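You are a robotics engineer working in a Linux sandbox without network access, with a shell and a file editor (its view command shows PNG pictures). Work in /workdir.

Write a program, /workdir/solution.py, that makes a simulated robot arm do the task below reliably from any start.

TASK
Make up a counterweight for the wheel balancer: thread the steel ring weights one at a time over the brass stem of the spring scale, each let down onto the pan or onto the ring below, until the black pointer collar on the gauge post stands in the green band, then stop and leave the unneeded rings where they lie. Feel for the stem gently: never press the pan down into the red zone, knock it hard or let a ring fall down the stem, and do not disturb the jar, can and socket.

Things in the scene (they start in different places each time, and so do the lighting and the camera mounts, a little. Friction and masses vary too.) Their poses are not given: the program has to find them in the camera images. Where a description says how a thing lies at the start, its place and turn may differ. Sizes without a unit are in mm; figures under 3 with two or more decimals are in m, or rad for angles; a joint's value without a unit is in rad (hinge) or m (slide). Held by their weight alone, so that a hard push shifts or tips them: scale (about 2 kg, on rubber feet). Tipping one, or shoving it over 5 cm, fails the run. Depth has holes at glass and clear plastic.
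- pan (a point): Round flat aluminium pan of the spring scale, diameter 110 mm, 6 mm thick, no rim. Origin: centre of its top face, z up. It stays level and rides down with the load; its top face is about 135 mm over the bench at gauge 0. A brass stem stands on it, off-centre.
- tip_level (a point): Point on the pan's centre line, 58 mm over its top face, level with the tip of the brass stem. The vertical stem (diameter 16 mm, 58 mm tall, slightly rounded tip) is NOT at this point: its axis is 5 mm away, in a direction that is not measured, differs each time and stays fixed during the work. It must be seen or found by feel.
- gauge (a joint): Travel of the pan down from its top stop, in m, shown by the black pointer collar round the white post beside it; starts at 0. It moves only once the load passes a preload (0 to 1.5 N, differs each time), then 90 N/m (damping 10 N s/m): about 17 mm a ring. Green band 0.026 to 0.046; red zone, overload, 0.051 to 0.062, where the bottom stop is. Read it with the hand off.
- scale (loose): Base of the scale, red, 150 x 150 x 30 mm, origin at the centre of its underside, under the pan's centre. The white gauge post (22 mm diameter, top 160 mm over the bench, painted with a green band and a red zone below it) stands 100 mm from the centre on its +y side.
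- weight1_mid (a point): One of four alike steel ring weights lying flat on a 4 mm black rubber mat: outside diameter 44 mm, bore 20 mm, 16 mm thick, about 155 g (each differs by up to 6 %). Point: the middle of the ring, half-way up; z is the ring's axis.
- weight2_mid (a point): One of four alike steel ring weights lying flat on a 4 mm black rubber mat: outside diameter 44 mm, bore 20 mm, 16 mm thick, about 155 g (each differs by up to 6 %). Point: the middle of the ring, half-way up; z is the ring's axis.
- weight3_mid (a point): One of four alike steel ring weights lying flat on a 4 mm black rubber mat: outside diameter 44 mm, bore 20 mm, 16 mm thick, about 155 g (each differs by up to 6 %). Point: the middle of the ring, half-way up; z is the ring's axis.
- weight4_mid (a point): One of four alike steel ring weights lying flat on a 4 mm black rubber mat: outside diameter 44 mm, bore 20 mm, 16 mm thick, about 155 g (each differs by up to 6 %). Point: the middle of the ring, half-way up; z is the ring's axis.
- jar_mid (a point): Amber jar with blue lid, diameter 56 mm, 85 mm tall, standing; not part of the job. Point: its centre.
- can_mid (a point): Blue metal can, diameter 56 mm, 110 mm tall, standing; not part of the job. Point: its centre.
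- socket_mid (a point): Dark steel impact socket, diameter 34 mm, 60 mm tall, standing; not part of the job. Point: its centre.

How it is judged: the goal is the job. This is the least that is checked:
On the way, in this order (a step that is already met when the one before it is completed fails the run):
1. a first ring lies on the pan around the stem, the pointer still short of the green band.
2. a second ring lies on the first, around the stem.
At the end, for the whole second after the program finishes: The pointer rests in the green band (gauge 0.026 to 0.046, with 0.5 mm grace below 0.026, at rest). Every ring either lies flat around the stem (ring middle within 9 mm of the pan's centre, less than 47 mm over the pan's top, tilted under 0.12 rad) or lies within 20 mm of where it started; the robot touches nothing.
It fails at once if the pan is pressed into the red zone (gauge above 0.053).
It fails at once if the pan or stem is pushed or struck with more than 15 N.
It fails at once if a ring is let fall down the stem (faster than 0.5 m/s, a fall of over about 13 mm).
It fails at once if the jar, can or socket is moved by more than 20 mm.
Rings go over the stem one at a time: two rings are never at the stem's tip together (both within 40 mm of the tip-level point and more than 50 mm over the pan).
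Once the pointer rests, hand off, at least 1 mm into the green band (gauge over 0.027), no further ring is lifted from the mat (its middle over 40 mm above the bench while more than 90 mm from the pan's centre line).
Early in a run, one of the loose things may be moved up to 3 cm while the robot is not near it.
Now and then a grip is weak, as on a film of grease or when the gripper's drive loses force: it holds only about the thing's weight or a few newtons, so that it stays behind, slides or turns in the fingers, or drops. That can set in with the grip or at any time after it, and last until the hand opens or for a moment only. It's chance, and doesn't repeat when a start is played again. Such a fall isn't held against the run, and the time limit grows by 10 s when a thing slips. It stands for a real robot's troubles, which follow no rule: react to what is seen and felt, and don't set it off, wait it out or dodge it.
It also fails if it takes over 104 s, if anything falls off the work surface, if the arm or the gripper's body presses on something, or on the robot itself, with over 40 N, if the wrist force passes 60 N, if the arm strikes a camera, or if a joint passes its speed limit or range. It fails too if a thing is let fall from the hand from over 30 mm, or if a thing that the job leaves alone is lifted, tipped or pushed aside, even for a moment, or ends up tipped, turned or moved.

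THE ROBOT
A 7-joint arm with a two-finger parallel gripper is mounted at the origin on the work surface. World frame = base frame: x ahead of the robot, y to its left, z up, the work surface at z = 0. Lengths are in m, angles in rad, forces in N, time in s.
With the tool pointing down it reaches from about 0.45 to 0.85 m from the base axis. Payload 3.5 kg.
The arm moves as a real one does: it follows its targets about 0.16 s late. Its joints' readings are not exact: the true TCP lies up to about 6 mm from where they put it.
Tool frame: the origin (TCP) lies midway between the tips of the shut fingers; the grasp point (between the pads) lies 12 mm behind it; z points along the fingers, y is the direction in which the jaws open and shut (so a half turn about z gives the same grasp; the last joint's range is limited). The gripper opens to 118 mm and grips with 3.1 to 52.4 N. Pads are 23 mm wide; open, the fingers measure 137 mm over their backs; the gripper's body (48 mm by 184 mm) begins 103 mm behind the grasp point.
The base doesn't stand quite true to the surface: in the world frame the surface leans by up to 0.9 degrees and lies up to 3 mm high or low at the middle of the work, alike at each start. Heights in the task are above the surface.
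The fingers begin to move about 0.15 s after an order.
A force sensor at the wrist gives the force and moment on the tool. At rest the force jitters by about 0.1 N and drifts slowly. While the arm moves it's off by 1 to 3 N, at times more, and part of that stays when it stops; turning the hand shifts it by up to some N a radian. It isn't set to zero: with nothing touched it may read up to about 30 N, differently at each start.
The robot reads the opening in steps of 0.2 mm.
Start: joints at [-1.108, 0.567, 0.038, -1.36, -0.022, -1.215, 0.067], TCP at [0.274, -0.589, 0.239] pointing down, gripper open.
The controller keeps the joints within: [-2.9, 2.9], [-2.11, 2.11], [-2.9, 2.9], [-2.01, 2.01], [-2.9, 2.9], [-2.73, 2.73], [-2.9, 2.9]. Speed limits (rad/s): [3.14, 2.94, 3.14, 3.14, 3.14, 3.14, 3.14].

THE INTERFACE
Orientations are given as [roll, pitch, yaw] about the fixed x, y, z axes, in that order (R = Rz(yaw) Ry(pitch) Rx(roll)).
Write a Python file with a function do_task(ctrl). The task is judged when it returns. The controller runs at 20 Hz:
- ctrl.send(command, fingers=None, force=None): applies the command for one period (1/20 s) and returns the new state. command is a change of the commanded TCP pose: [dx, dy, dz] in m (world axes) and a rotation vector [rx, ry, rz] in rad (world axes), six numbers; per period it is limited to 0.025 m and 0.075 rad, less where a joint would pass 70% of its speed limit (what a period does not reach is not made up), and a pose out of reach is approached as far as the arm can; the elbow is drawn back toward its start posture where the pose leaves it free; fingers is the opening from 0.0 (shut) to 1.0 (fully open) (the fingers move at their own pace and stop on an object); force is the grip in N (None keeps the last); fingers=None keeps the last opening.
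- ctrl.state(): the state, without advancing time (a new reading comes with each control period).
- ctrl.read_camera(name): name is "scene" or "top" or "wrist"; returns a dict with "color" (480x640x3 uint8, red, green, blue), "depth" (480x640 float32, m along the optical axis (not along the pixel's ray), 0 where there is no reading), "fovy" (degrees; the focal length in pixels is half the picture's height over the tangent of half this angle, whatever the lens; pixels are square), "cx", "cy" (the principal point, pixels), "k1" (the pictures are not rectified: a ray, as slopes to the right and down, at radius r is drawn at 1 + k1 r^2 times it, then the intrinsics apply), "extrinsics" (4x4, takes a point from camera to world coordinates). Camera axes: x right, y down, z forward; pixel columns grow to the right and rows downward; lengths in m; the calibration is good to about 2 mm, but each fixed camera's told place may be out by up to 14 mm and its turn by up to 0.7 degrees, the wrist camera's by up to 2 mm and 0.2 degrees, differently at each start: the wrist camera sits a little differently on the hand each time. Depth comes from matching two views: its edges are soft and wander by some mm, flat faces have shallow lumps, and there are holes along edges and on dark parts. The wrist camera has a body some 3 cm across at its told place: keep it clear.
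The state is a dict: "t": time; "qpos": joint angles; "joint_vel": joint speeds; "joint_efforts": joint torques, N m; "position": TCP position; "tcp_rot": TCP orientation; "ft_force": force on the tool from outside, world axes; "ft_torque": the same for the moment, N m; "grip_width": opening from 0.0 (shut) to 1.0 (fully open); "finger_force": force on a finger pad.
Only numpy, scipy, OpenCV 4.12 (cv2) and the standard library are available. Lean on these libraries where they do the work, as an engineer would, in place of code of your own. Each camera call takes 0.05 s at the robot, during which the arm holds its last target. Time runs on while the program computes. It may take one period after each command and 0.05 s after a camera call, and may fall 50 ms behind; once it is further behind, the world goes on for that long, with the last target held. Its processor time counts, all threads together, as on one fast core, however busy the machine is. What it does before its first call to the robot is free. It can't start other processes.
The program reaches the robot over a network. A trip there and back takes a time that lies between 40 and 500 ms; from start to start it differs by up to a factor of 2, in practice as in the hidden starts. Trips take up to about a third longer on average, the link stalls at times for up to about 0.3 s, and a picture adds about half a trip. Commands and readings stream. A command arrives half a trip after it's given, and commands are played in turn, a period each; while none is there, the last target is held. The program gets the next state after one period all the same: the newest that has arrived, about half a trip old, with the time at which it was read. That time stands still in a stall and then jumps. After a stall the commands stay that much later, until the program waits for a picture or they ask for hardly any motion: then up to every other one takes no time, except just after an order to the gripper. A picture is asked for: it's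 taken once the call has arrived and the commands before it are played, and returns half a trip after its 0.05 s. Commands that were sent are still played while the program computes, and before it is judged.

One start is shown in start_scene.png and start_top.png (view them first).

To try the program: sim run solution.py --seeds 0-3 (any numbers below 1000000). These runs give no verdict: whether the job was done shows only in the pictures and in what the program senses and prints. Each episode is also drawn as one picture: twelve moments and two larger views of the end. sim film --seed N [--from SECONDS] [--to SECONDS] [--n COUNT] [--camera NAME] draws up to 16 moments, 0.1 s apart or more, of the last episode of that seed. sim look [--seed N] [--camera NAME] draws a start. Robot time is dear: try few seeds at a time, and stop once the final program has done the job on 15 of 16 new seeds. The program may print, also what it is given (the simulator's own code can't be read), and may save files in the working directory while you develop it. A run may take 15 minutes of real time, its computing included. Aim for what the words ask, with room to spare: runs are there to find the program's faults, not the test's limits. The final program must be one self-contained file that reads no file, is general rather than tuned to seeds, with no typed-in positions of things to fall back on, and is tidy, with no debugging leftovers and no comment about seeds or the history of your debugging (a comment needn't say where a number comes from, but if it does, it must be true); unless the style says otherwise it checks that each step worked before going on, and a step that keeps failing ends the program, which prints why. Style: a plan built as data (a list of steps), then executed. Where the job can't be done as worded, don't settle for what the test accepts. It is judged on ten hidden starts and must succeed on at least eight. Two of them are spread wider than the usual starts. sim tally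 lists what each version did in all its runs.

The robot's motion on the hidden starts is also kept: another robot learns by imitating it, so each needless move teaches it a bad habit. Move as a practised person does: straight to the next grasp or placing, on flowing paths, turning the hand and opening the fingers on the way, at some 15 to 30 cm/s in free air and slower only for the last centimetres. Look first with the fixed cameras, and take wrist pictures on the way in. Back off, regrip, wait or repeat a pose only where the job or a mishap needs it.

View /workdir/start_scene.png

View /workdir/start_top.png

```bash
cd /workdir; ls -la; sim --help; sim run --help; sim film --help; sim look --help; nproc; python3 -V
```

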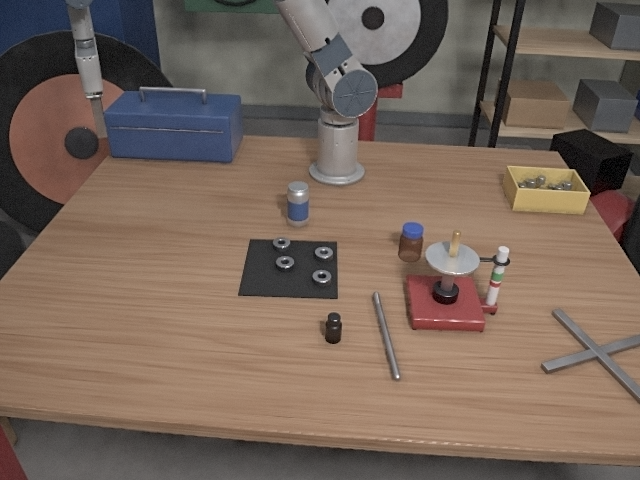

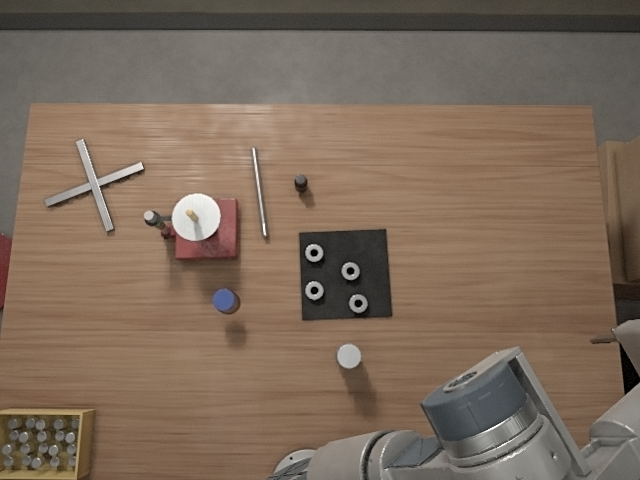

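```text
total 780
drwxr-xr-x  3 agent agent   4096 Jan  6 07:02 .
drwxr-xr-x 23 root  root    4096 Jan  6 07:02 ..
drwxr-xr-x  2 agent agent   4096 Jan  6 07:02 pics
-rw-r--r--  1 agent agent 405672 Jan  1  1970 start_scene.png
-rw-r--r--  1 agent agent 374382 Jan  1  1970 start_top.png
usage: sim [-h] {run,look,film,tally} ...

positional arguments:
  {run,look,film,tally}

options:
  -h, --help            show this help message and exit
usage: sim run [-h] [--seeds SEEDS] [--film] program

positional arguments:
  program

options:
  -h, --help     show this help message and exit
  --seeds SEEDS
  --film
usage: sim film [-h] [--seed SEED] [--from START] [--to STOP] [--n N]
                [--camera CAMERA]

options:
  -h, --help       show this help message and exit
  --seed SEED
  --from START
  --to STOP
  --n N
  --camera CAMERA
usage: sim look [-h] [--seed SEED] [--camera CAMERA]

options:
  -h, --help       show this help message and exit
  --seed SEED
  --camera CAMERA
4
Python 3.13.15
```

```bash
cd /workdir; mkdir -p data; cat > cap.py <<'E'
import numpy as np, pickle, os, time
def do_task(ctrl):
    s=ctrl.state()
    d={n:ctrl.read_camera(n) for n in ("scene","top","wrist")}
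    d['state']=s
    k=len(os.listdir('/workdir/data'))
    pickle.dump(d,open(f'/workdir/data/start{k}.pkl','wb'))
    print(k,s, ctrl.state()['t'])
    for n in ("scene","top","wrist"):
        print(n,{a:b for a,b in d[n].items() if a not in('color','depth')})
E
sim run cap.py --seeds 0-1; ls data pics
```

```text
seed 0: ran (2.23 s)
  peaks (forces smoothed over 0.04 s; joint_speed as a share of its limit): {'wrist_N': 0.11, 'joint_speed': 0.0}
  printed:
    1 {'t': 0.0, 'qpos': array([-1.10821086,  0.5674402 ,  0.03860975, -1.36060808, -0.02201509,
           -1.21530797,  0.06700621]), 'joint_vel': array([-0.00145399, -0.00059813, -0.00097554, -0.00026581,  0.00072153,
            0.00264884,  0.00013617]), 'joint_efforts': array([ 2.15183821e-01, -5.49595929e+01, -1.64053812e+00,  1.18235629e+01,
           -5.69681851e-01, -3.19265855e-03,  1.42182299e-02]), 'position': array([ 0.27430244, -0.58897544,  0.23776104]), 'tcp_rot': array([-3.14156300e+00,  1.35049518e-03, -1.13496229e+00]), 'ft_force': array([  8.02112252,  15.65625978, -26.23952251]), 'ft_torque': array([ 0.499103  , -0.02612319,  0.13512478]), 'finger_force': 0.0, 'grip_width': 0.9995590230664858} 0.8417
    scene {'fovy': 46.77700908336357, 'cx': 308.45193525094254, 'cy': 235.8038804053597, 'k1': -0.06781699315827439, 'extrinsics': array([[-0.05041851,  0.55735573, -0.82874156,  1.5350968 ],
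           [ 0.99872473,  0.03031677, -0.04037083,  0.02081223],
           [ 0.00262386, -0.82972013, -0.55817348,  0.80767544],
           [ 0.        ,  0.        ,  0.        ,  1.        ]])}
    top {'fovy': 49.32354253460284, 'cx': 318.0882490948303, 'cy': 241.1643324194502, 'k1': -0.012185576693114191, 'extrinsics': array([[-0.03115325, -0.97799235,  0.2063018 ,  0.31966851],
           [-0.99949442,  0.0291695 , -0.01265117, -0.03188181],
           [ 0.00635503, -0.20659162, -0.97840662,  1.2520722 ],
           [ 0.        ,  0.        ,  0.        ,  1.        ]])}
    wrist {'fovy': 55.57879944002229, 'cx': 324.8167819237377, 'cy': 237.36164982776663, 'k1': 0.03152360931682777, 'extrinsics': array([[-0.90605696, -0.41176577, -0.09751784,  0.32396584],
           [-0.42315399,  0.88100319,  0.21159887, -0.64273461],
           [-0.00121564,  0.23298569, -0.9724794 ,  0.42337549],
           [ 0.        ,  0.        ,  0.        ,  1.        ]])}
seed 1: ran (2.07 s)
  peaks (forces smoothed over 0.04 s; joint_speed as a share of its limit): {'wrist_N': 0.11, 'joint_speed': 0.0}
  printed:
    0 {'t': 0.0, 'qpos': array([-1.1082068 ,  0.56744391,  0.0386041 , -1.36061211, -0.02201395,
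           -1.21529725,  0.0669982 ]), 'joint_vel': array([-0.00126673, -0.00012254,  0.00146771,  0.00084205,  0.00088228,
            0.00167678,  0.00050306]), 'joint_efforts': array([ 2.17250063e-01, -5.49442181e+01, -1.63314689e+00,  1.18418649e+01,
           -5.55986170e-01,  2.71234374e-03,  1.39775018e-02]), 'position': array([ 0.27430283, -0.58897648,  0.23775739]), 'tcp_rot': array([-3.14156457e+00,  1.34752991e-03, -1.13495532e+00]), 'ft_force': array([  2.39768902, -14.75469337,  -6.76160533]), 'ft_torque': array([ 0.04152962, -0.00311032,  0.00565784]), 'finger_force': 0.0, 'grip_width': 0.9995590230664858} 0.7
    scene {'fovy': 46.77700908336357, 'cx': 308.45193525094254, 'cy': 235.8038804053597, 'k1': -0.06781699315827439, 'extrinsics': array([[-2.59331194e-02,  5.44253434e-01, -8.38519930e-01,
             1.54134045e+00],
           [ 9.99660772e-01,  1.61422457e-02, -2.04394062e-02,
             1.31326654e-03],
           [ 2.41137767e-03, -8.38765538e-01, -5.44487427e-01,
             7.61814861e-01],
           [ 0.00000000e+00,  0.00000000e+00,  0.00000000e+00,
             1.00000000e+00]])}
    top {'fovy': 49.32354253460284, 'cx': 318.0882490948303, 'cy': 241.1643324194502, 'k1': -0.012185576693114191, 'extrinsics': array([[-0.0397264 , -0.97584978,  0.21479995,  0.29227168],
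           [-0.99919472,  0.04000865, -0.00303526, -0.01815487],
           [-0.0056319 , -0.21474756, -0.97665335,  1.26666056],
           [ 0.        ,  0.        ,  0.        ,  1.        ]])}
    wrist {'fovy': 55.57879944002229, 'cx': 324.8167819237377, 'cy': 237.36164982776663, 'k1': 0.03152360931682777, 'extrinsics': array([[-0.90605705, -0.41176568, -0.09751744,  0.32396513],
           [-0.42315382,  0.88100344,  0.21159815, -0.64273481],
           [-0.00121566,  0.23298488, -0.9724796 ,  0.42337574],
           [ 0.        ,  0.        ,  0.        ,  1.        ]])}
2 run
data:
start0.pkl
start1.pkl

pics:
```

```bash
cd /workdir; cat > cap.py <<'E'
import numpy as np, pickle, os, time
def do_task(ctrl):
    s=ctrl.state()
    d={n:ctrl.read_camera(n) for n in ("scene","top","wrist")}
    d['state']=s
    k='%d'%(abs(s['ft_force'][0])*1e4)
    pickle.dump(d,open(f'/workdir/data/start{k}.pkl','wb'))
    print(k, ctrl.state()['t'])
E
sim run cap.py --seeds 2-11 | grep -A3 seed | grep -v -e peaks -e printed; ls data pics; python3 -c "import matplotlib"
```

```text
seed 2: ran (1.85 s)
    5975 0.5083
seed 3: ran (2.13 s)
    73378 0.75
seed 4: ran (1.87 s)
    181507 0.5167
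seed 5: ran (1.91 s)
    36823 0.55
seed 6: ran (2.13 s)
    82715 0.75
seed 7: ran (2.06 s)
    43477 0.6917
seed 8: ran (2.01 s)
    2649 0.65
seed 9: ran (1.88 s)
    81623 0.5417
seed 10: ran (2.14 s)
    51433 0.7667
seed 11: ran (1.89 s)
    121786 0.55
data:
start0.pkl
start1.pkl
start121786.pkl
start181507.pkl
start2649.pkl
start36823.pkl
start43477.pkl
start51433.pkl
start5975.pkl
start73378.pkl
start81623.pkl
start82715.pkl

pics:
Traceback (most recent call last):
  File "<string>", line 1, in <module>
    import matplotlib
ModuleNotFoundError: No module named 'matplotlib'
```

```bash
cd /workdir/data; mv start0.pkl t; mv start1.pkl s0.pkl; mv t s1.pkl; i=2; for k in 5975 73378 181507 36823 82715 43477 2649 81623 51433 121786; do mv start$k.pkl s$i.pkl; i=$((i+1)); done; cd ..; cat > v.py <<'E'
import pickle,numpy as np,cv2
D=[pickle.load(open(f'data/s{i}.pkl','rb')) for i in range(12)]
for n in('top','scene'):
    ims=[d[n]['color'][70:420,60:560,::-1] for d in D]
    cv2.imwrite(f'pics/m_{n}.png',np.vstack([np.hstack(ims[i:i+3]) for i in range(0,12,3)]))
d=D[0]
def dv(z):
    m=z>0; lo,hi=np.percentile(z[m],[2,90]); return cv2.applyColorMap((np.clip((z-lo)/(hi-lo),0,1)*255).astype('u1'),cv2.COLORMAP_JET)*m[...,None]
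cv2.imwrite('pics/d.png',np.vstack([np.hstack([d[n]['color'][...,::-1],dv(d[n]['depth'])]) for n in('scene','top','wrist')]))
E
python3 v.py
```

View /workdir/pics/m_top.png

View /workdir/pics/m_scene.png

View /workdir/pics/d.png

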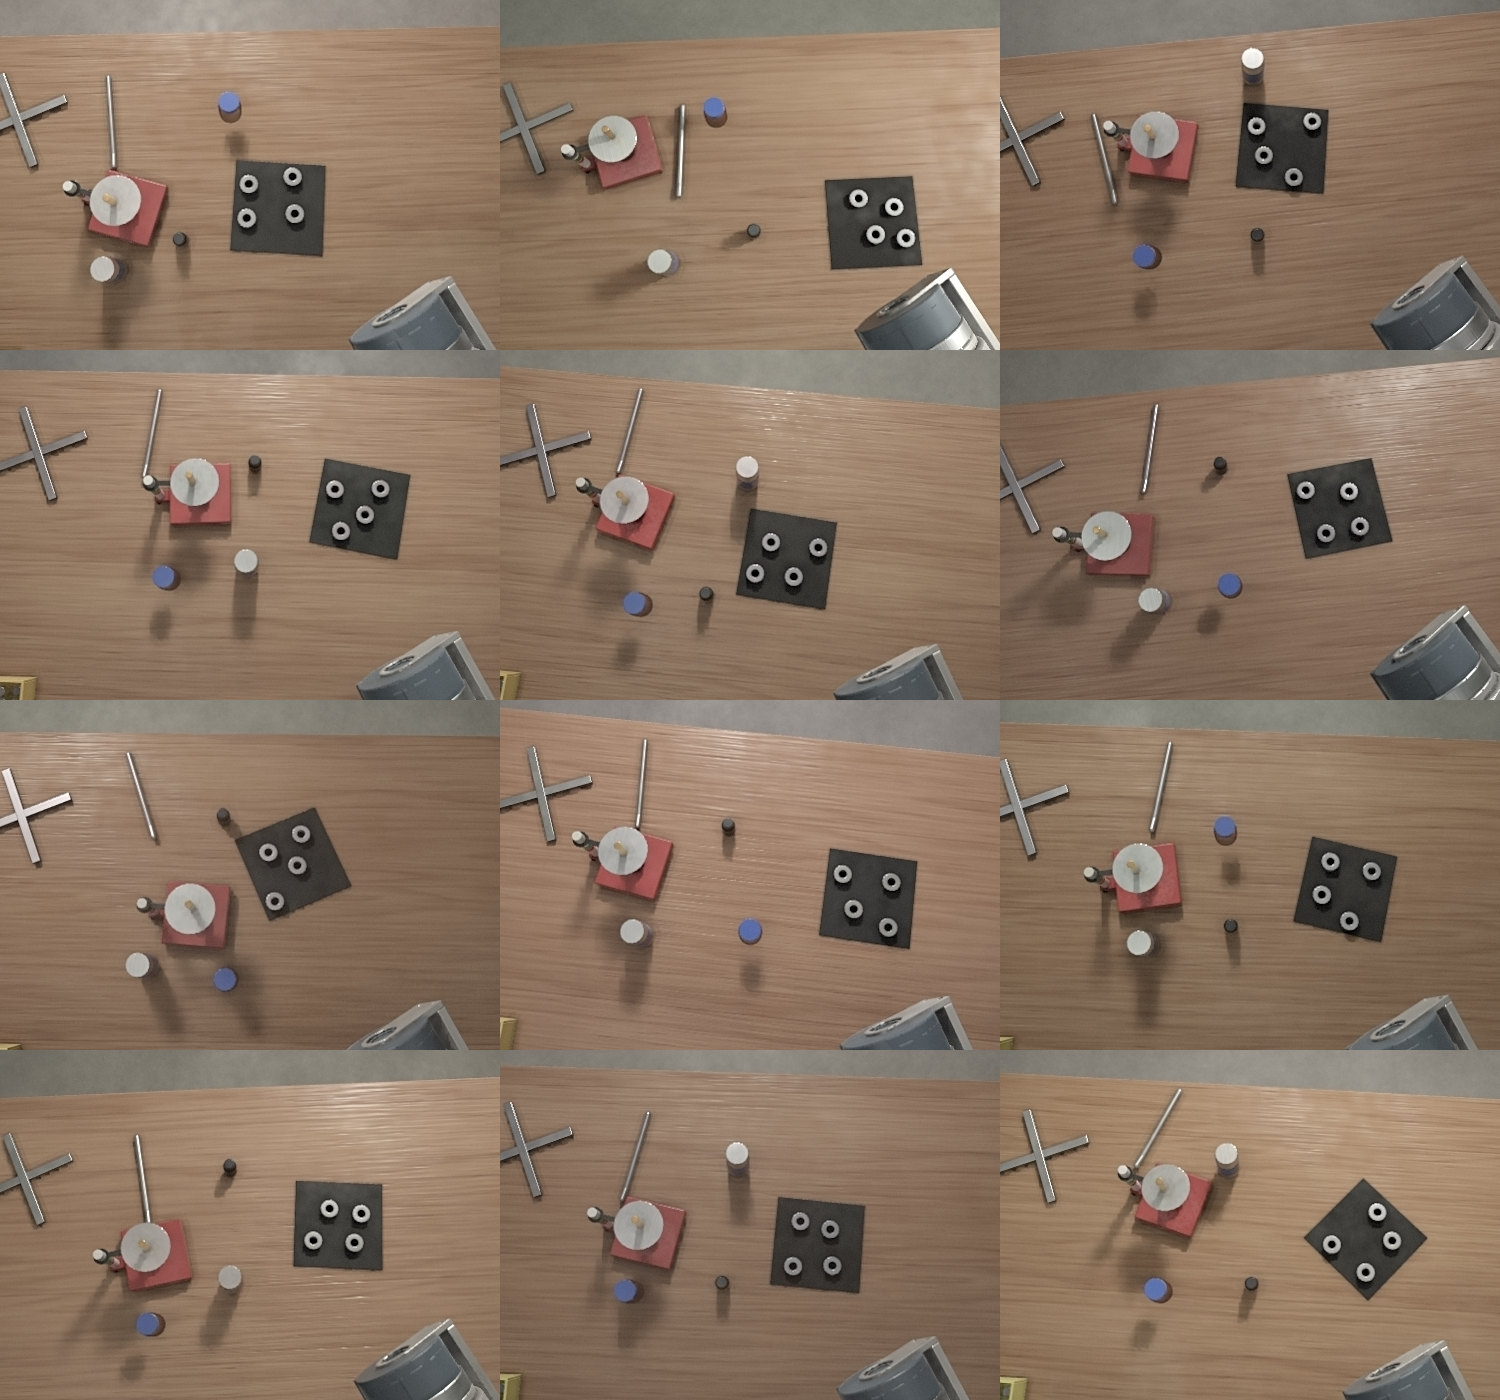

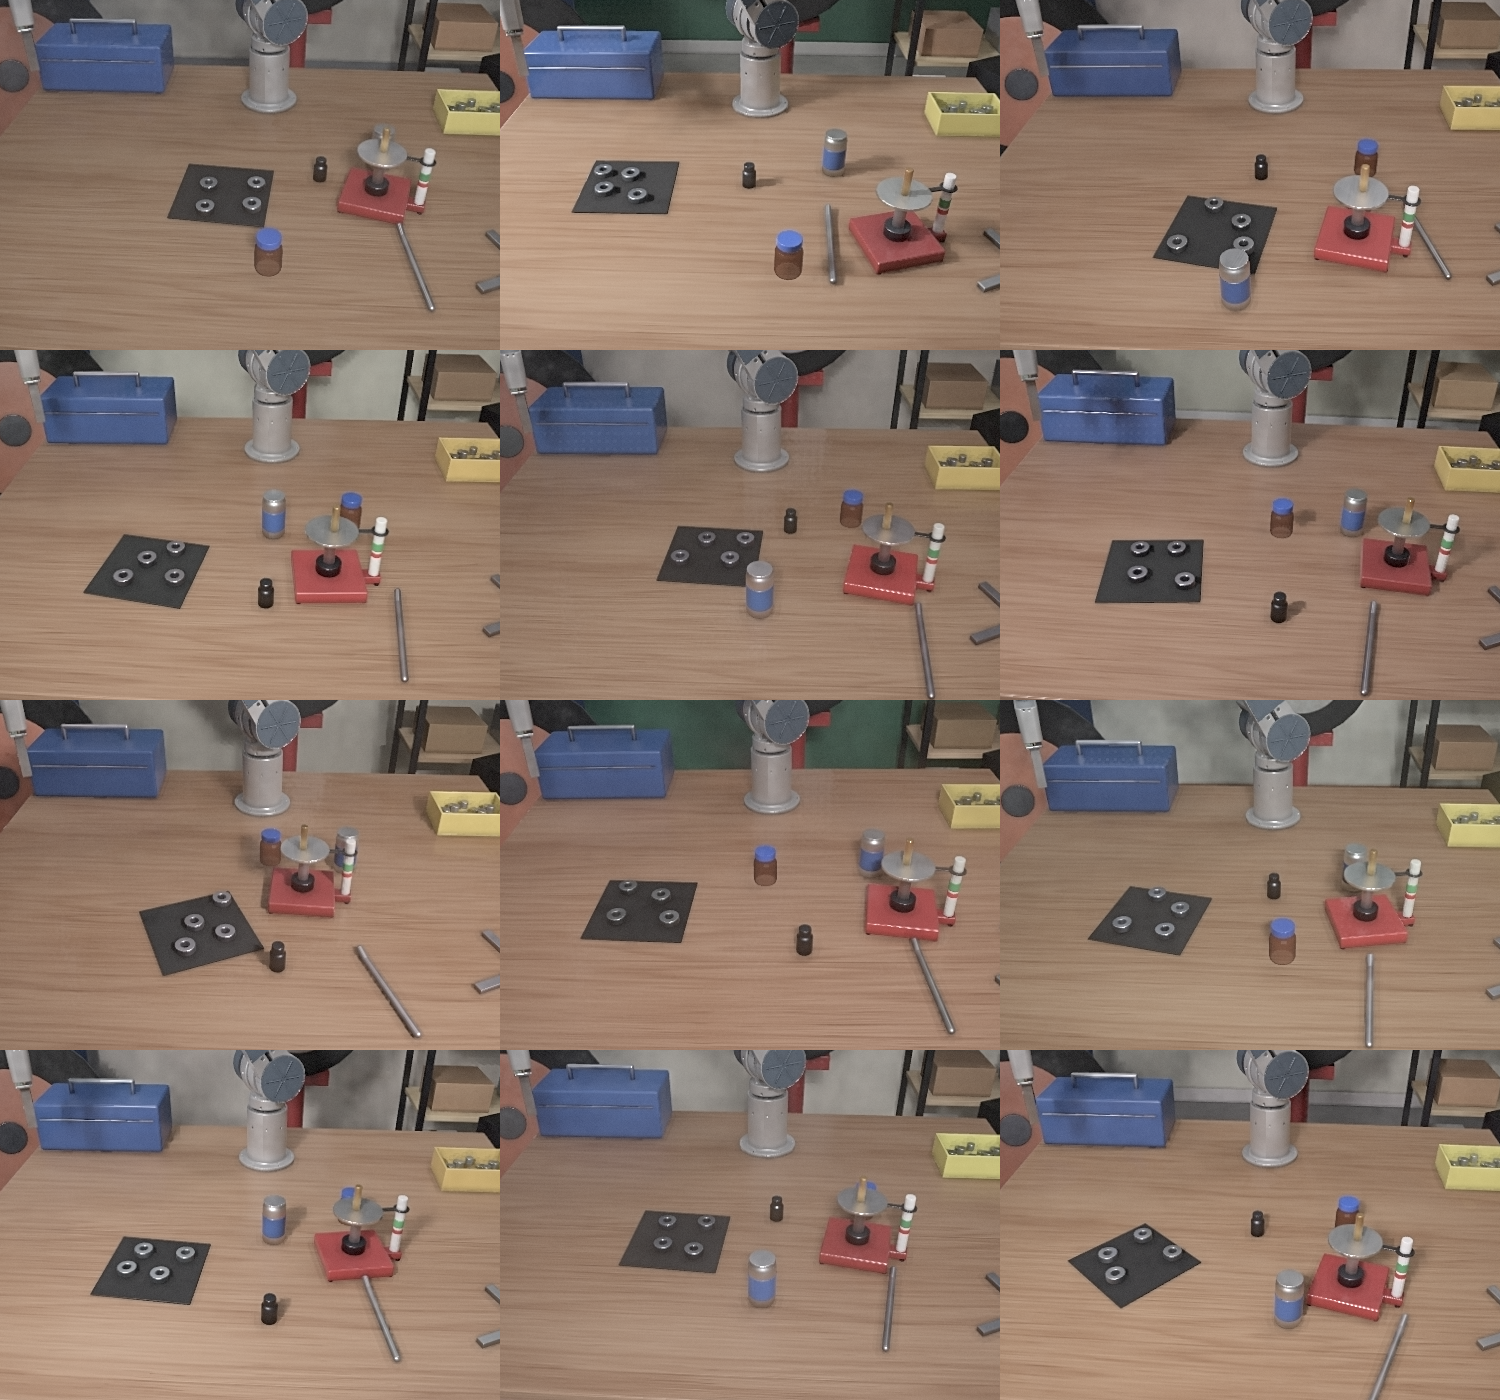

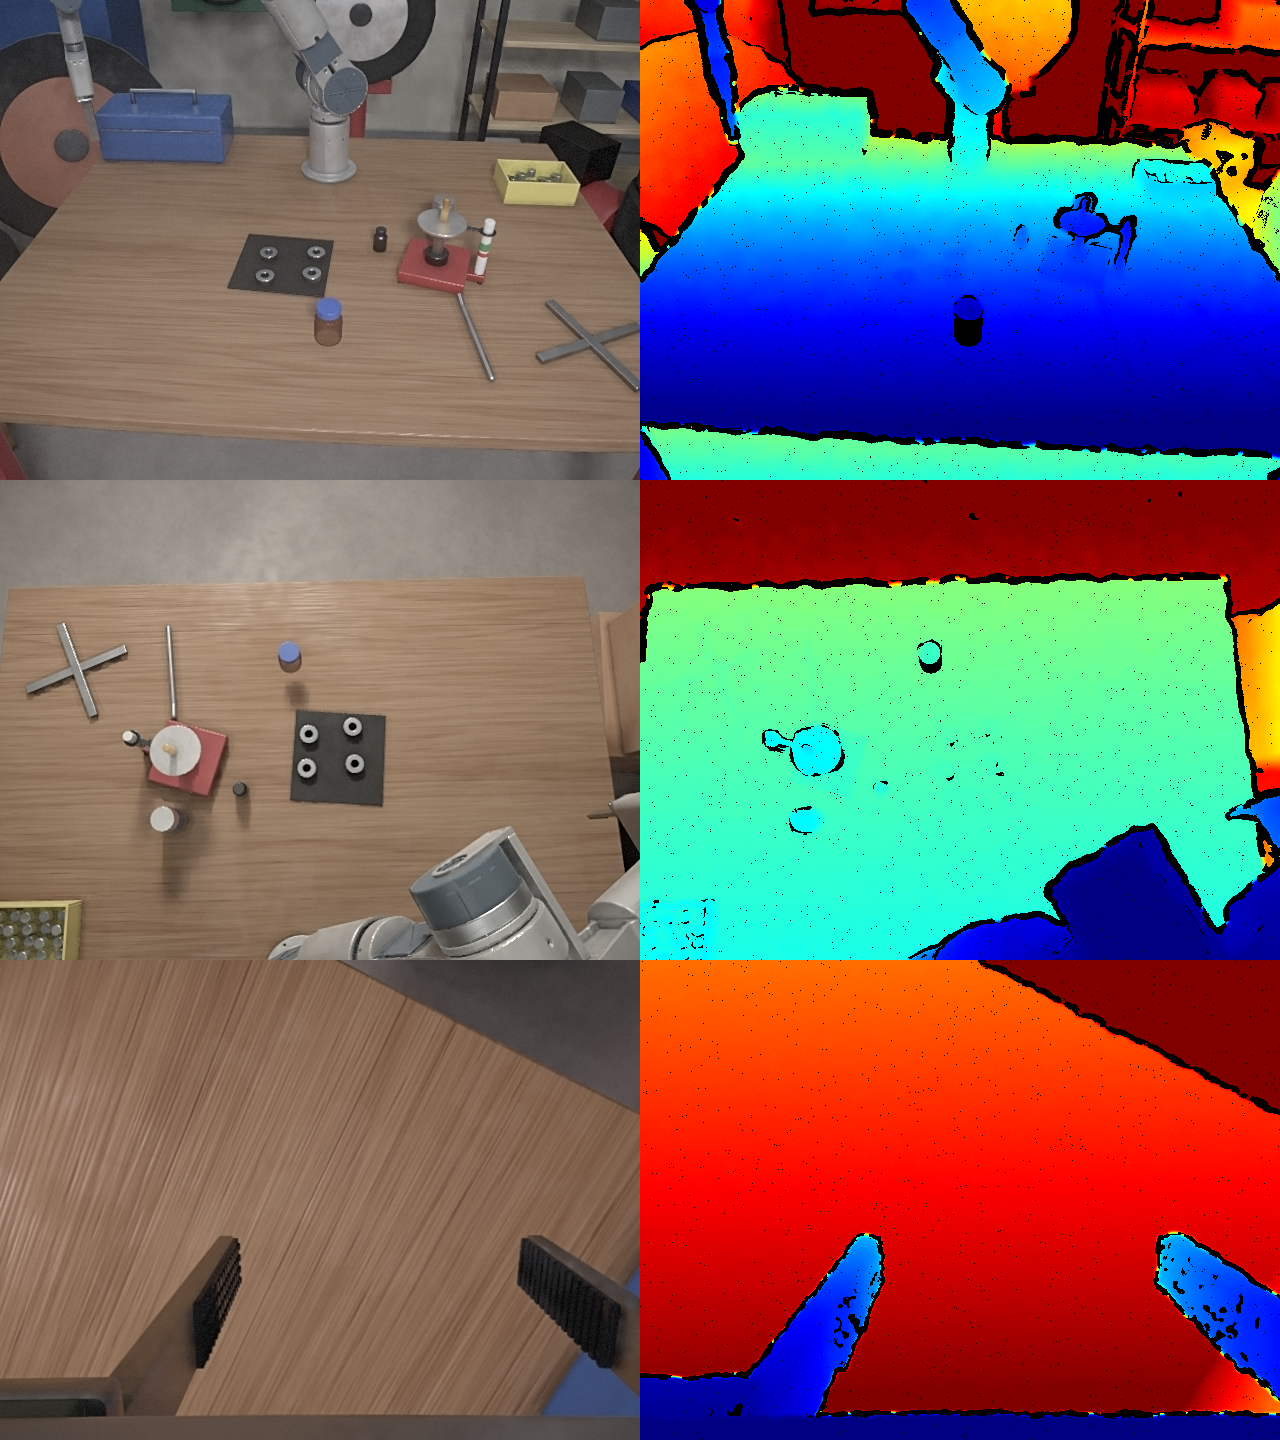

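```bash
cd /workdir; cat > v.py <<'E'
import pickle,numpy as np,cv2
from scipy.spatial.transform import Rotation as Ro
np.set_printoptions(precision=4,suppress=True)
D=[pickle.load(open(f'data/s{i}.pkl','rb')) for i in range(12)]
def cloud(c):
    f=240/np.tan(np.radians(c['fovy'])/2)
    u,v=np.meshgrid(np.arange(640),np.arange(480))
    xd,yd=(u-c['cx'])/f,(v-c['cy'])/f
    x,y=xd,yd
    for _ in range(5):
        s=1+c['k1']*(x*x+y*y); x,y=xd/s,yd/s
    P=np.dstack([x,y,np.ones_like(x)])*c['depth'][...,None]
    return P@c['extrinsics'][:3,:3].T+c['extrinsics'][:3,3]
out=[]
for i,d in enumerate(D):
  row=[]
  for n in('top','scene','wrist'):
    P=cloud(d[n]); m=(d[n]['depth']>0)&(abs(P[...,2])<.03)
    if n!='wrist': m&=(P[...,0]>.3)&(P[...,0]<.95)&(abs(P[...,1])<.5)
    Q=P[m]
    for _ in range(5):
        A=np.c_[Q[:,0]-.6,Q[:,1],np.ones(len(Q))]; p=np.linalg.lstsq(A,Q[:,2],rcond=None)[0]; r=Q[:,2]-A@p; Q=Q[abs(r)<2.5*r.std()]
    row.append((p*1000).round(1).tolist()+[round(r.std()*1000,2)])
    if i<2 and n!='wrist':
        h=P[...,2]-((P[...,0]-.6)*p[0]+P[...,1]*p[1]+p[2])
        im=cv2.applyColorMap((np.clip((h+.01)/.05,0,1)*255).astype('u1'),cv2.COLORMAP_JET)*(d[n]['depth']>0)[...,None]
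        out.append(cv2.resize(np.hstack([d[n]['color'][170:360,110:510,::-1],im[170:360,110:510]]),None,fx=2,fy=2,interpolation=cv2.INTER_NEAREST))
  print(row)
cv2.imwrite('pics/d.png',np.vstack(out))
for d in D[:3]:
    s=d['state'];T=np.eye(4);T[:3,:3]=Ro.from_euler('xyz',s['tcp_rot']).as_matrix();T[:3,3]=s['position']
    print(np.linalg.inv(T)@d['wrist']['extrinsics'])
E
python3 v.py
```

View /workdir/pics/d.png

```text
[[-4.0, -7.4, 11.1, np.float64(3.19)], [-12.8, 0.3, 14.7, np.float64(2.79)], [3.4, 2.0, 2.9, np.float64(0.82)]]
[[-4.9, 0.3, -5.3, np.float64(3.37)], [-1.2, -3.4, -9.5, np.float64(2.68)], [1.8, 1.8, 1.8, np.float64(0.87)]]
[[5.0, -6.8, 13.1, np.float64(3.32)], [-2.0, 3.2, -8.4, np.float64(2.89)], [-0.1, -0.6, 1.7, np.float64(0.81)]]
[[-4.0, -17.9, 6.0, np.float64(3.45)], [-1.0, -13.6, -5.9, np.float64(2.7)], [2.4, 1.7, 2.9, np.float64(0.82)]]
[[-6.1, -7.9, -15.6, np.float64(3.5)], [-9.0, -8.8, 7.6, np.float64(2.78)], [1.5, 1.4, 2.9, np.float64(0.81)]]
[[-1.2, -8.5, -3.2, np.float64(3.35)], [-8.0, -13.9, 2.7, np.float64(2.71)], [1.3, -0.1, 2.4, np.float64(0.82)]]
[[-0.6, -17.8, 5.1, np.float64(3.26)], [3.1, -7.2, -3.7, np.float64(2.81)], [1.9, 1.3, 3.2, np.float64(0.82)]]
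[[7.0, -10.3, -1.8, np.float64(3.3)], [-10.9, -5.6, 5.6, np.float64(2.74)], [-0.1, 1.6, 0.8, np.float64(0.83)]]
[[-1.7, -9.9, 5.9, np.float64(3.25)], [6.4, -17.8, -9.9, np.float64(2.64)], [-0.4, 0.2, 0.2, np.float64(0.83)]]
[[2.7, -11.0, -1.0, np.float64(3.45)], [0.1, -0.4, -8.5, np.float64(2.8)], [1.7, -2.0, -1.6, np.float64(0.83)]]
[[-4.2, -0.5, -6.0, np.float64(3.55)], [2.8, -3.5, -5.9, np.float64(2.72)], [2.9, 1.0, 2.0, np.float64(0.82)]]
[[-7.6, -10.0, -7.8, np.float64(3.45)], [-6.8, -12.1, -4.0, np.float64(2.78)], [-1.5, -0.4, 0.5, np.float64(0.83)]]
[[ 0.0011 -0.9728 -0.2317  0.0694]
 [ 1.      0.0013 -0.0009 -0.0223]
 [ 0.0012 -0.2317  0.9728 -0.1857]
 [ 0.      0.      0.      1.    ]]
[[ 0.0011 -0.9728 -0.2317  0.0694]
 [ 1.      0.0013 -0.0009 -0.0223]
 [ 0.0012 -0.2317  0.9728 -0.1857]
 [ 0.      0.      0.      1.    ]]
[[ 0.0011 -0.9726 -0.2324  0.0696]
 [ 1.      0.0013 -0.0009 -0.0223]
 [ 0.0012 -0.2324  0.9726 -0.1852]
 [ 0.      0.      0.      1.    ]]
```

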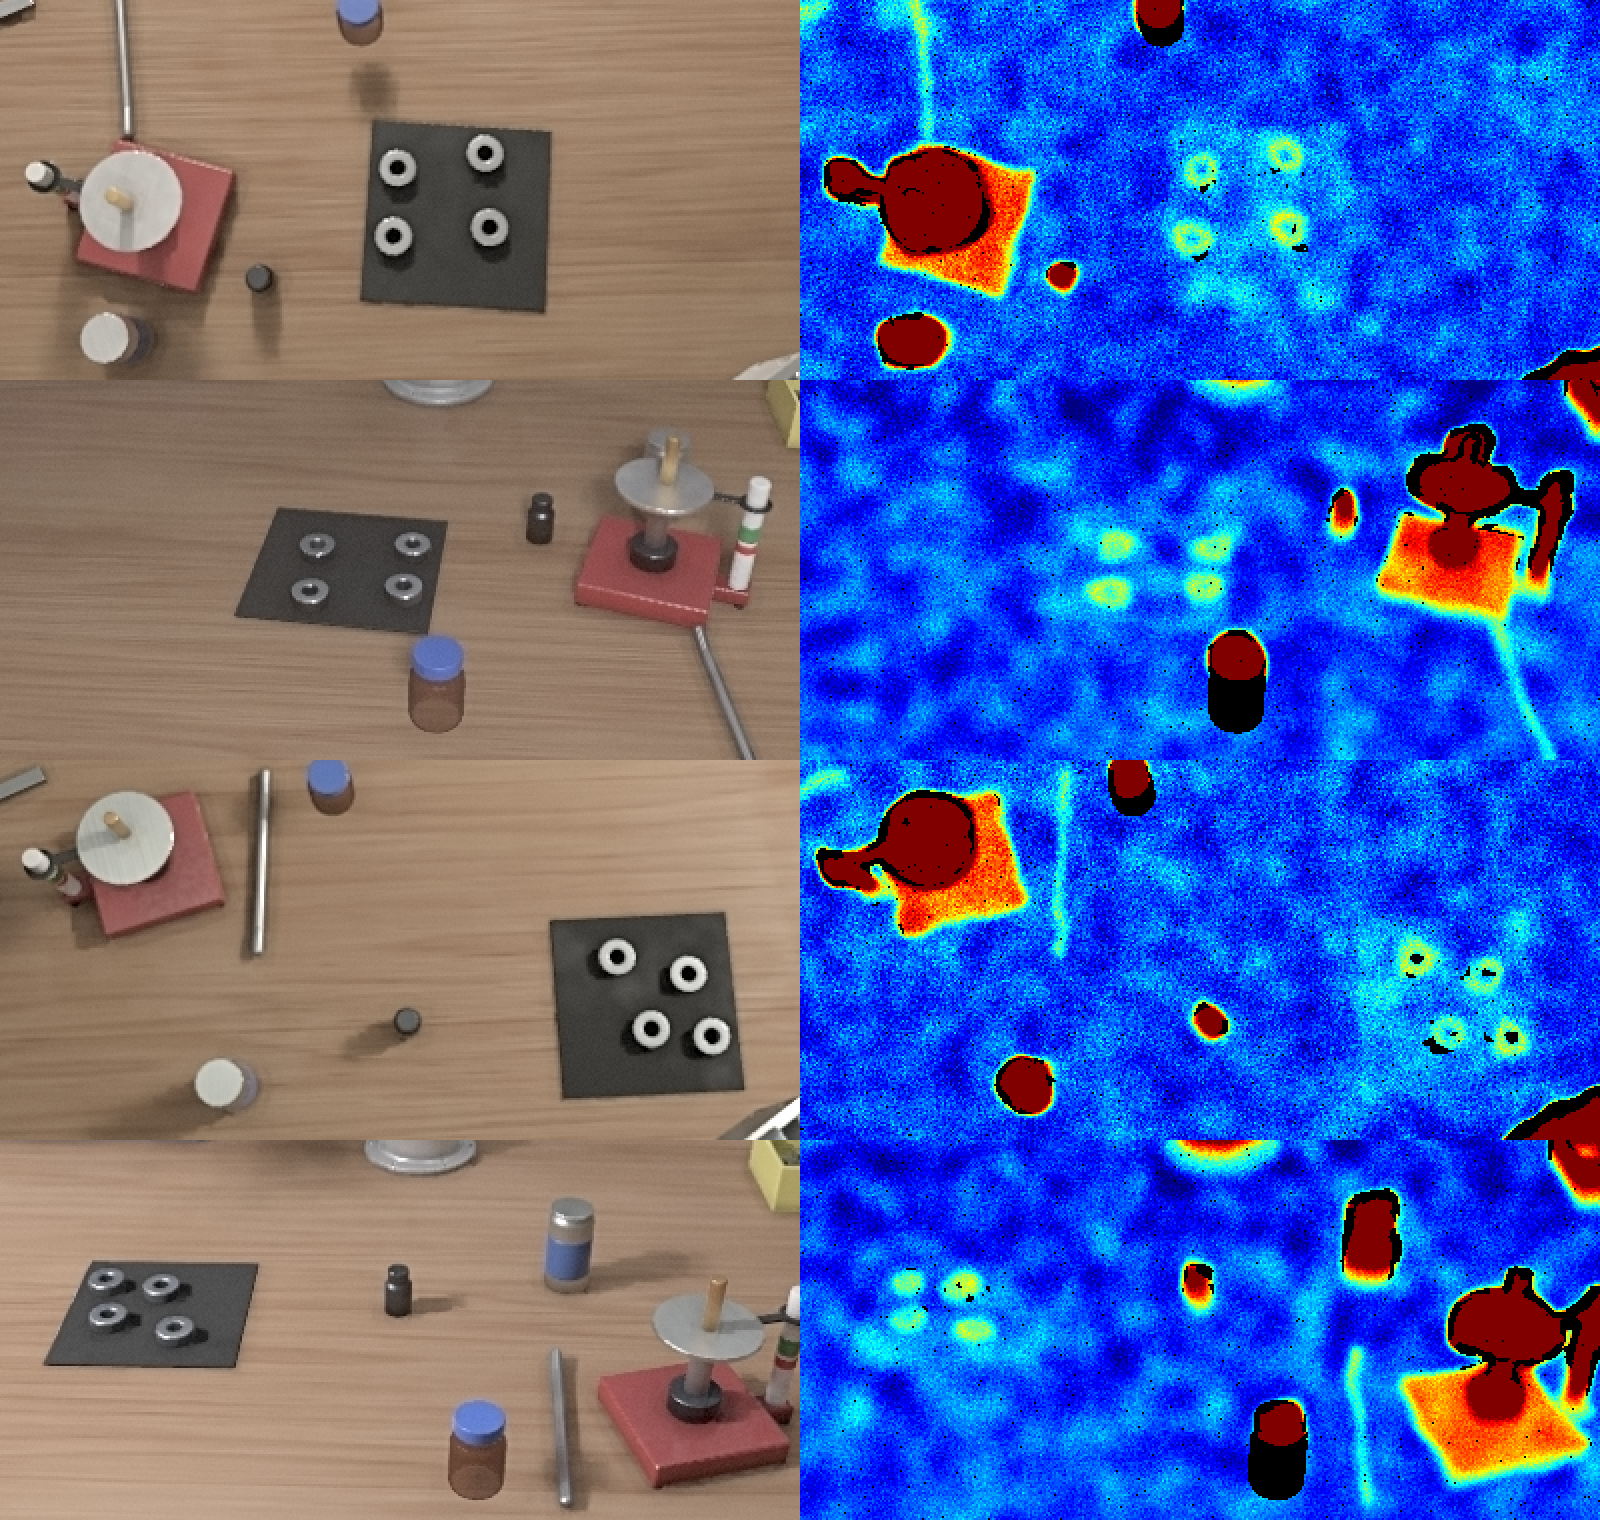

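```bash
cd /workdir; cat > base.py <<'E'
import numpy as np, cv2
from scipy.spatial.transform import Rotation
from scipy.interpolate import BSpline
DT=.05
class View:
    def __init__(s,c):
        s.color=c['color'];s.depth=c['depth'];s.f=240/np.tan(np.radians(c['fovy'])/2)
        s.c=np.array([c['cx'],c['cy']]);s.k1=c['k1'];s.R=c['extrinsics'][:3,:3];s.eye=c['extrinsics'][:3,3]
    def project(s,P):
        Q=(P-s.eye)@s.R; xy=Q[...,:2]/Q[...,2:]
        return xy*(1+s.k1*(xy**2).sum(-1,keepdims=True))*s.f+s.c
    def rays(s,uv):
        d=(uv-s.c)/s.f; xy=d
        for _ in range(3): xy=d/(1+s.k1*(xy**2).sum(-1,keepdims=True))
        return np.concatenate([xy,np.ones_like(xy[...,:1])],-1)@s.R.T
    def cloud(s,step=2):
        v,u=np.mgrid[0:480:step,0:640:step]; z=s.depth[::step,::step]; m=z>0
        return s.eye+s.rays(np.c_[u[m],v[m]].astype(float))*z[m,None], s.color[::step,::step][m]
def fit_plane(P,tol=.03):
    Q=P[abs(P[:,2]-np.median(P[:,2]))<tol]
    for _ in range(4):
        A=np.c_[Q[:,:2],np.ones(len(Q))];p=np.linalg.lstsq(A,Q[:,2],rcond=None)[0];r=Q[:,2]-A@p;Q=Q[abs(r)<2.5*r.std()]
    return p
def survey(v):
    P,col=v.cloud(2)
    m=(P[:,0]>.3)&(P[:,0]<.95)&(abs(P[:,1])<.55);P=P[m]
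    p=fit_plane(P[::4]);h=P[:,2]-P[:,:2]@p[:2]-p[2]
    cell=.002
    X,Y=np.meshgrid(np.arange(.3,.95,cell),np.arange(-.55,.55,cell),indexing='ij')
    def ortho(hh):
        uv=v.project(np.dstack([X,Y,p[0]*X+p[1]*Y+p[2]+hh])).astype('f4');return cv2.remap(v.color,uv,None,cv2.INTER_LINEAR)
    g=ortho(.02).min(2).astype('f4')
    r=np.hypot(*np.mgrid[-14:15,-14:15])*cell
    T=((r>.01)&(r<.022)).astype('f4')
    S=cv2.matchTemplate(g,T,cv2.TM_CCOEFF_NORMED);rings=[]
    for _ in range(6):
        _,sc,_,(j,i)=cv2.minMaxLoc(S);rings.append((X[i+14,j+14],Y[i+14,j+14],sc));cv2.circle(S,(j,i),15,-1,-1)
    Q=P[(h>.122)&(h<.15)]
    from scipy.spatial import cKDTree
    n=cKDTree(Q[:,:2]).query_ball_point(Q[:,:2],.05,return_length=True);c=Q[n.argmax(),:2]
    for _ in range(3):c=Q[np.linalg.norm(Q[:,:2]-c,axis=1)<.06,:2].mean(0)
    return np.array(rings),c,n.max()
def down(yaw): return Rotation.from_euler('xyz',[np.pi,0,yaw])
class Arm:
    def __init__(s,ctrl):
        s.ctrl=ctrl;s.st=ctrl.state();s.p=s.st['position'].copy();s.R=Rotation.from_euler('xyz',s.st['tcp_rot']);s.log=[]
    def step(s,p,R,**k):
        s.st=s.ctrl.send(np.r_[p-s.p,(R*s.R.inv()).as_rotvec()],**k);s.p=np.array(p);s.R=R
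        s.log.append(np.r_[s.st['t'],s.p,s.st['position'],s.st['ft_force'],s.st['grip_width'],s.st['finger_force'],s.st['tcp_rot'],s.st['ft_torque']])
    def wait(s,t,**k):
        for _ in range(round(t/DT)):s.step(s.p,s.R,**k)
    def move(s,pts,R=None,v=.25,a=.6,**k):
        C=np.vstack([s.p]+list(pts));d=min(len(C)-1,2)
        kn=np.r_[[0]*d,np.linspace(0,1,len(C)-d+1),[1]*d]
        X=BSpline(kn,C,d)(np.linspace(0,1,200));L=np.r_[0,np.cumsum(np.linalg.norm(np.diff(X,axis=0),axis=1))]
        V=np.minimum(v,np.sqrt(2*a*np.minimum(L,L[-1]-L)));T=np.r_[0,np.cumsum(2*np.diff(L)/(V[1:]+V[:-1]))]
        n=int(np.ceil(T[-1]/DT));R0=s.R;w=((R if R is not None else R0)*R0.inv()).as_rotvec()
        for i in range(1,n+1):
            u=i/n;s.step(np.array([np.interp(u*T[-1],T,X[:,j]) for j in range(3)]),Rotation.from_rotvec(w*u*u*(3-2*u))*R0,**k)
E
cat > t.py <<'E'
from base import *
import pickle
np.set_printoptions(precision=3,suppress=True)
for i in range(12):
    r,c,n=survey(View(pickle.load(open(f'data/s{i}.pkl','rb'))['top']));print(i,c,np.hypot(*c).round(3),n,r[:,2],r[:4,:2].ravel())
E
python3 t.py
```

```text
0 [0.498 0.258] 0.561 369 [0.911 0.908 0.904 0.889 0.524 0.481] [ 0.474 -0.13   0.548 -0.024  0.468 -0.016  0.562 -0.128]
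1 [0.628 0.302] 0.697 294 [0.918 0.918 0.915 0.903 0.531 0.503] [ 0.492 -0.262  0.468 -0.346  0.402 -0.296  0.392 -0.368]
2 [0.665 0.181] 0.689 314 [0.916 0.914 0.91  0.899 0.539 0.481] [ 0.562 -0.13   0.698 -0.192  0.7   -0.052  0.624 -0.062]
3 [0.616 0.12 ] 0.627 327 [0.912 0.911 0.901 0.897 0.52  0.49 ] [ 0.576 -0.284  0.534 -0.226  0.642 -0.324  0.638 -0.212]
4 [0.571 0.282] 0.637 286 [0.918 0.899 0.895 0.886 0.524 0.454] [ 0.444 -0.12   0.446 -0.026  0.524 -0.058  0.52  -0.176]
5 [0.545 0.291] 0.618 342 [0.913 0.903 0.897 0.891 0.526 0.515] [ 0.616 -0.276  0.526 -0.288  0.63  -0.17   0.518 -0.206]
6 [0.465 0.097] 0.475 375 [0.925 0.92  0.906 0.906 0.514 0.49 ] [ 0.592 -0.144  0.504 -0.09   0.624 -0.074  0.67  -0.152]
7 [0.559 0.281] 0.625 306 [0.911 0.904 0.901 0.891 0.515 0.51 ] [ 0.474 -0.342  0.508 -0.256  0.592 -0.224  0.584 -0.342]
8 [0.549 0.207] 0.587 358 [0.916 0.916 0.913 0.902 0.515 0.461] [ 0.458 -0.28   0.52  -0.214  0.602 -0.236  0.582 -0.338]
9 [0.521 0.215] 0.564 302 [0.914 0.914 0.907 0.905 0.512 0.46 ] [ 0.6   -0.292  0.528 -0.268  0.616 -0.214  0.54  -0.168]
10 [0.513 0.215] 0.556 363 [0.928 0.92  0.902 0.888 0.553 0.461] [ 0.442 -0.134  0.446 -0.23   0.554 -0.152  0.534 -0.224]
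11 [0.6   0.189] 0.629 313 [0.92  0.915 0.909 0.904 0.531 0.47 ] [ 0.536 -0.354  0.454 -0.29   0.606 -0.316  0.516 -0.206]
```

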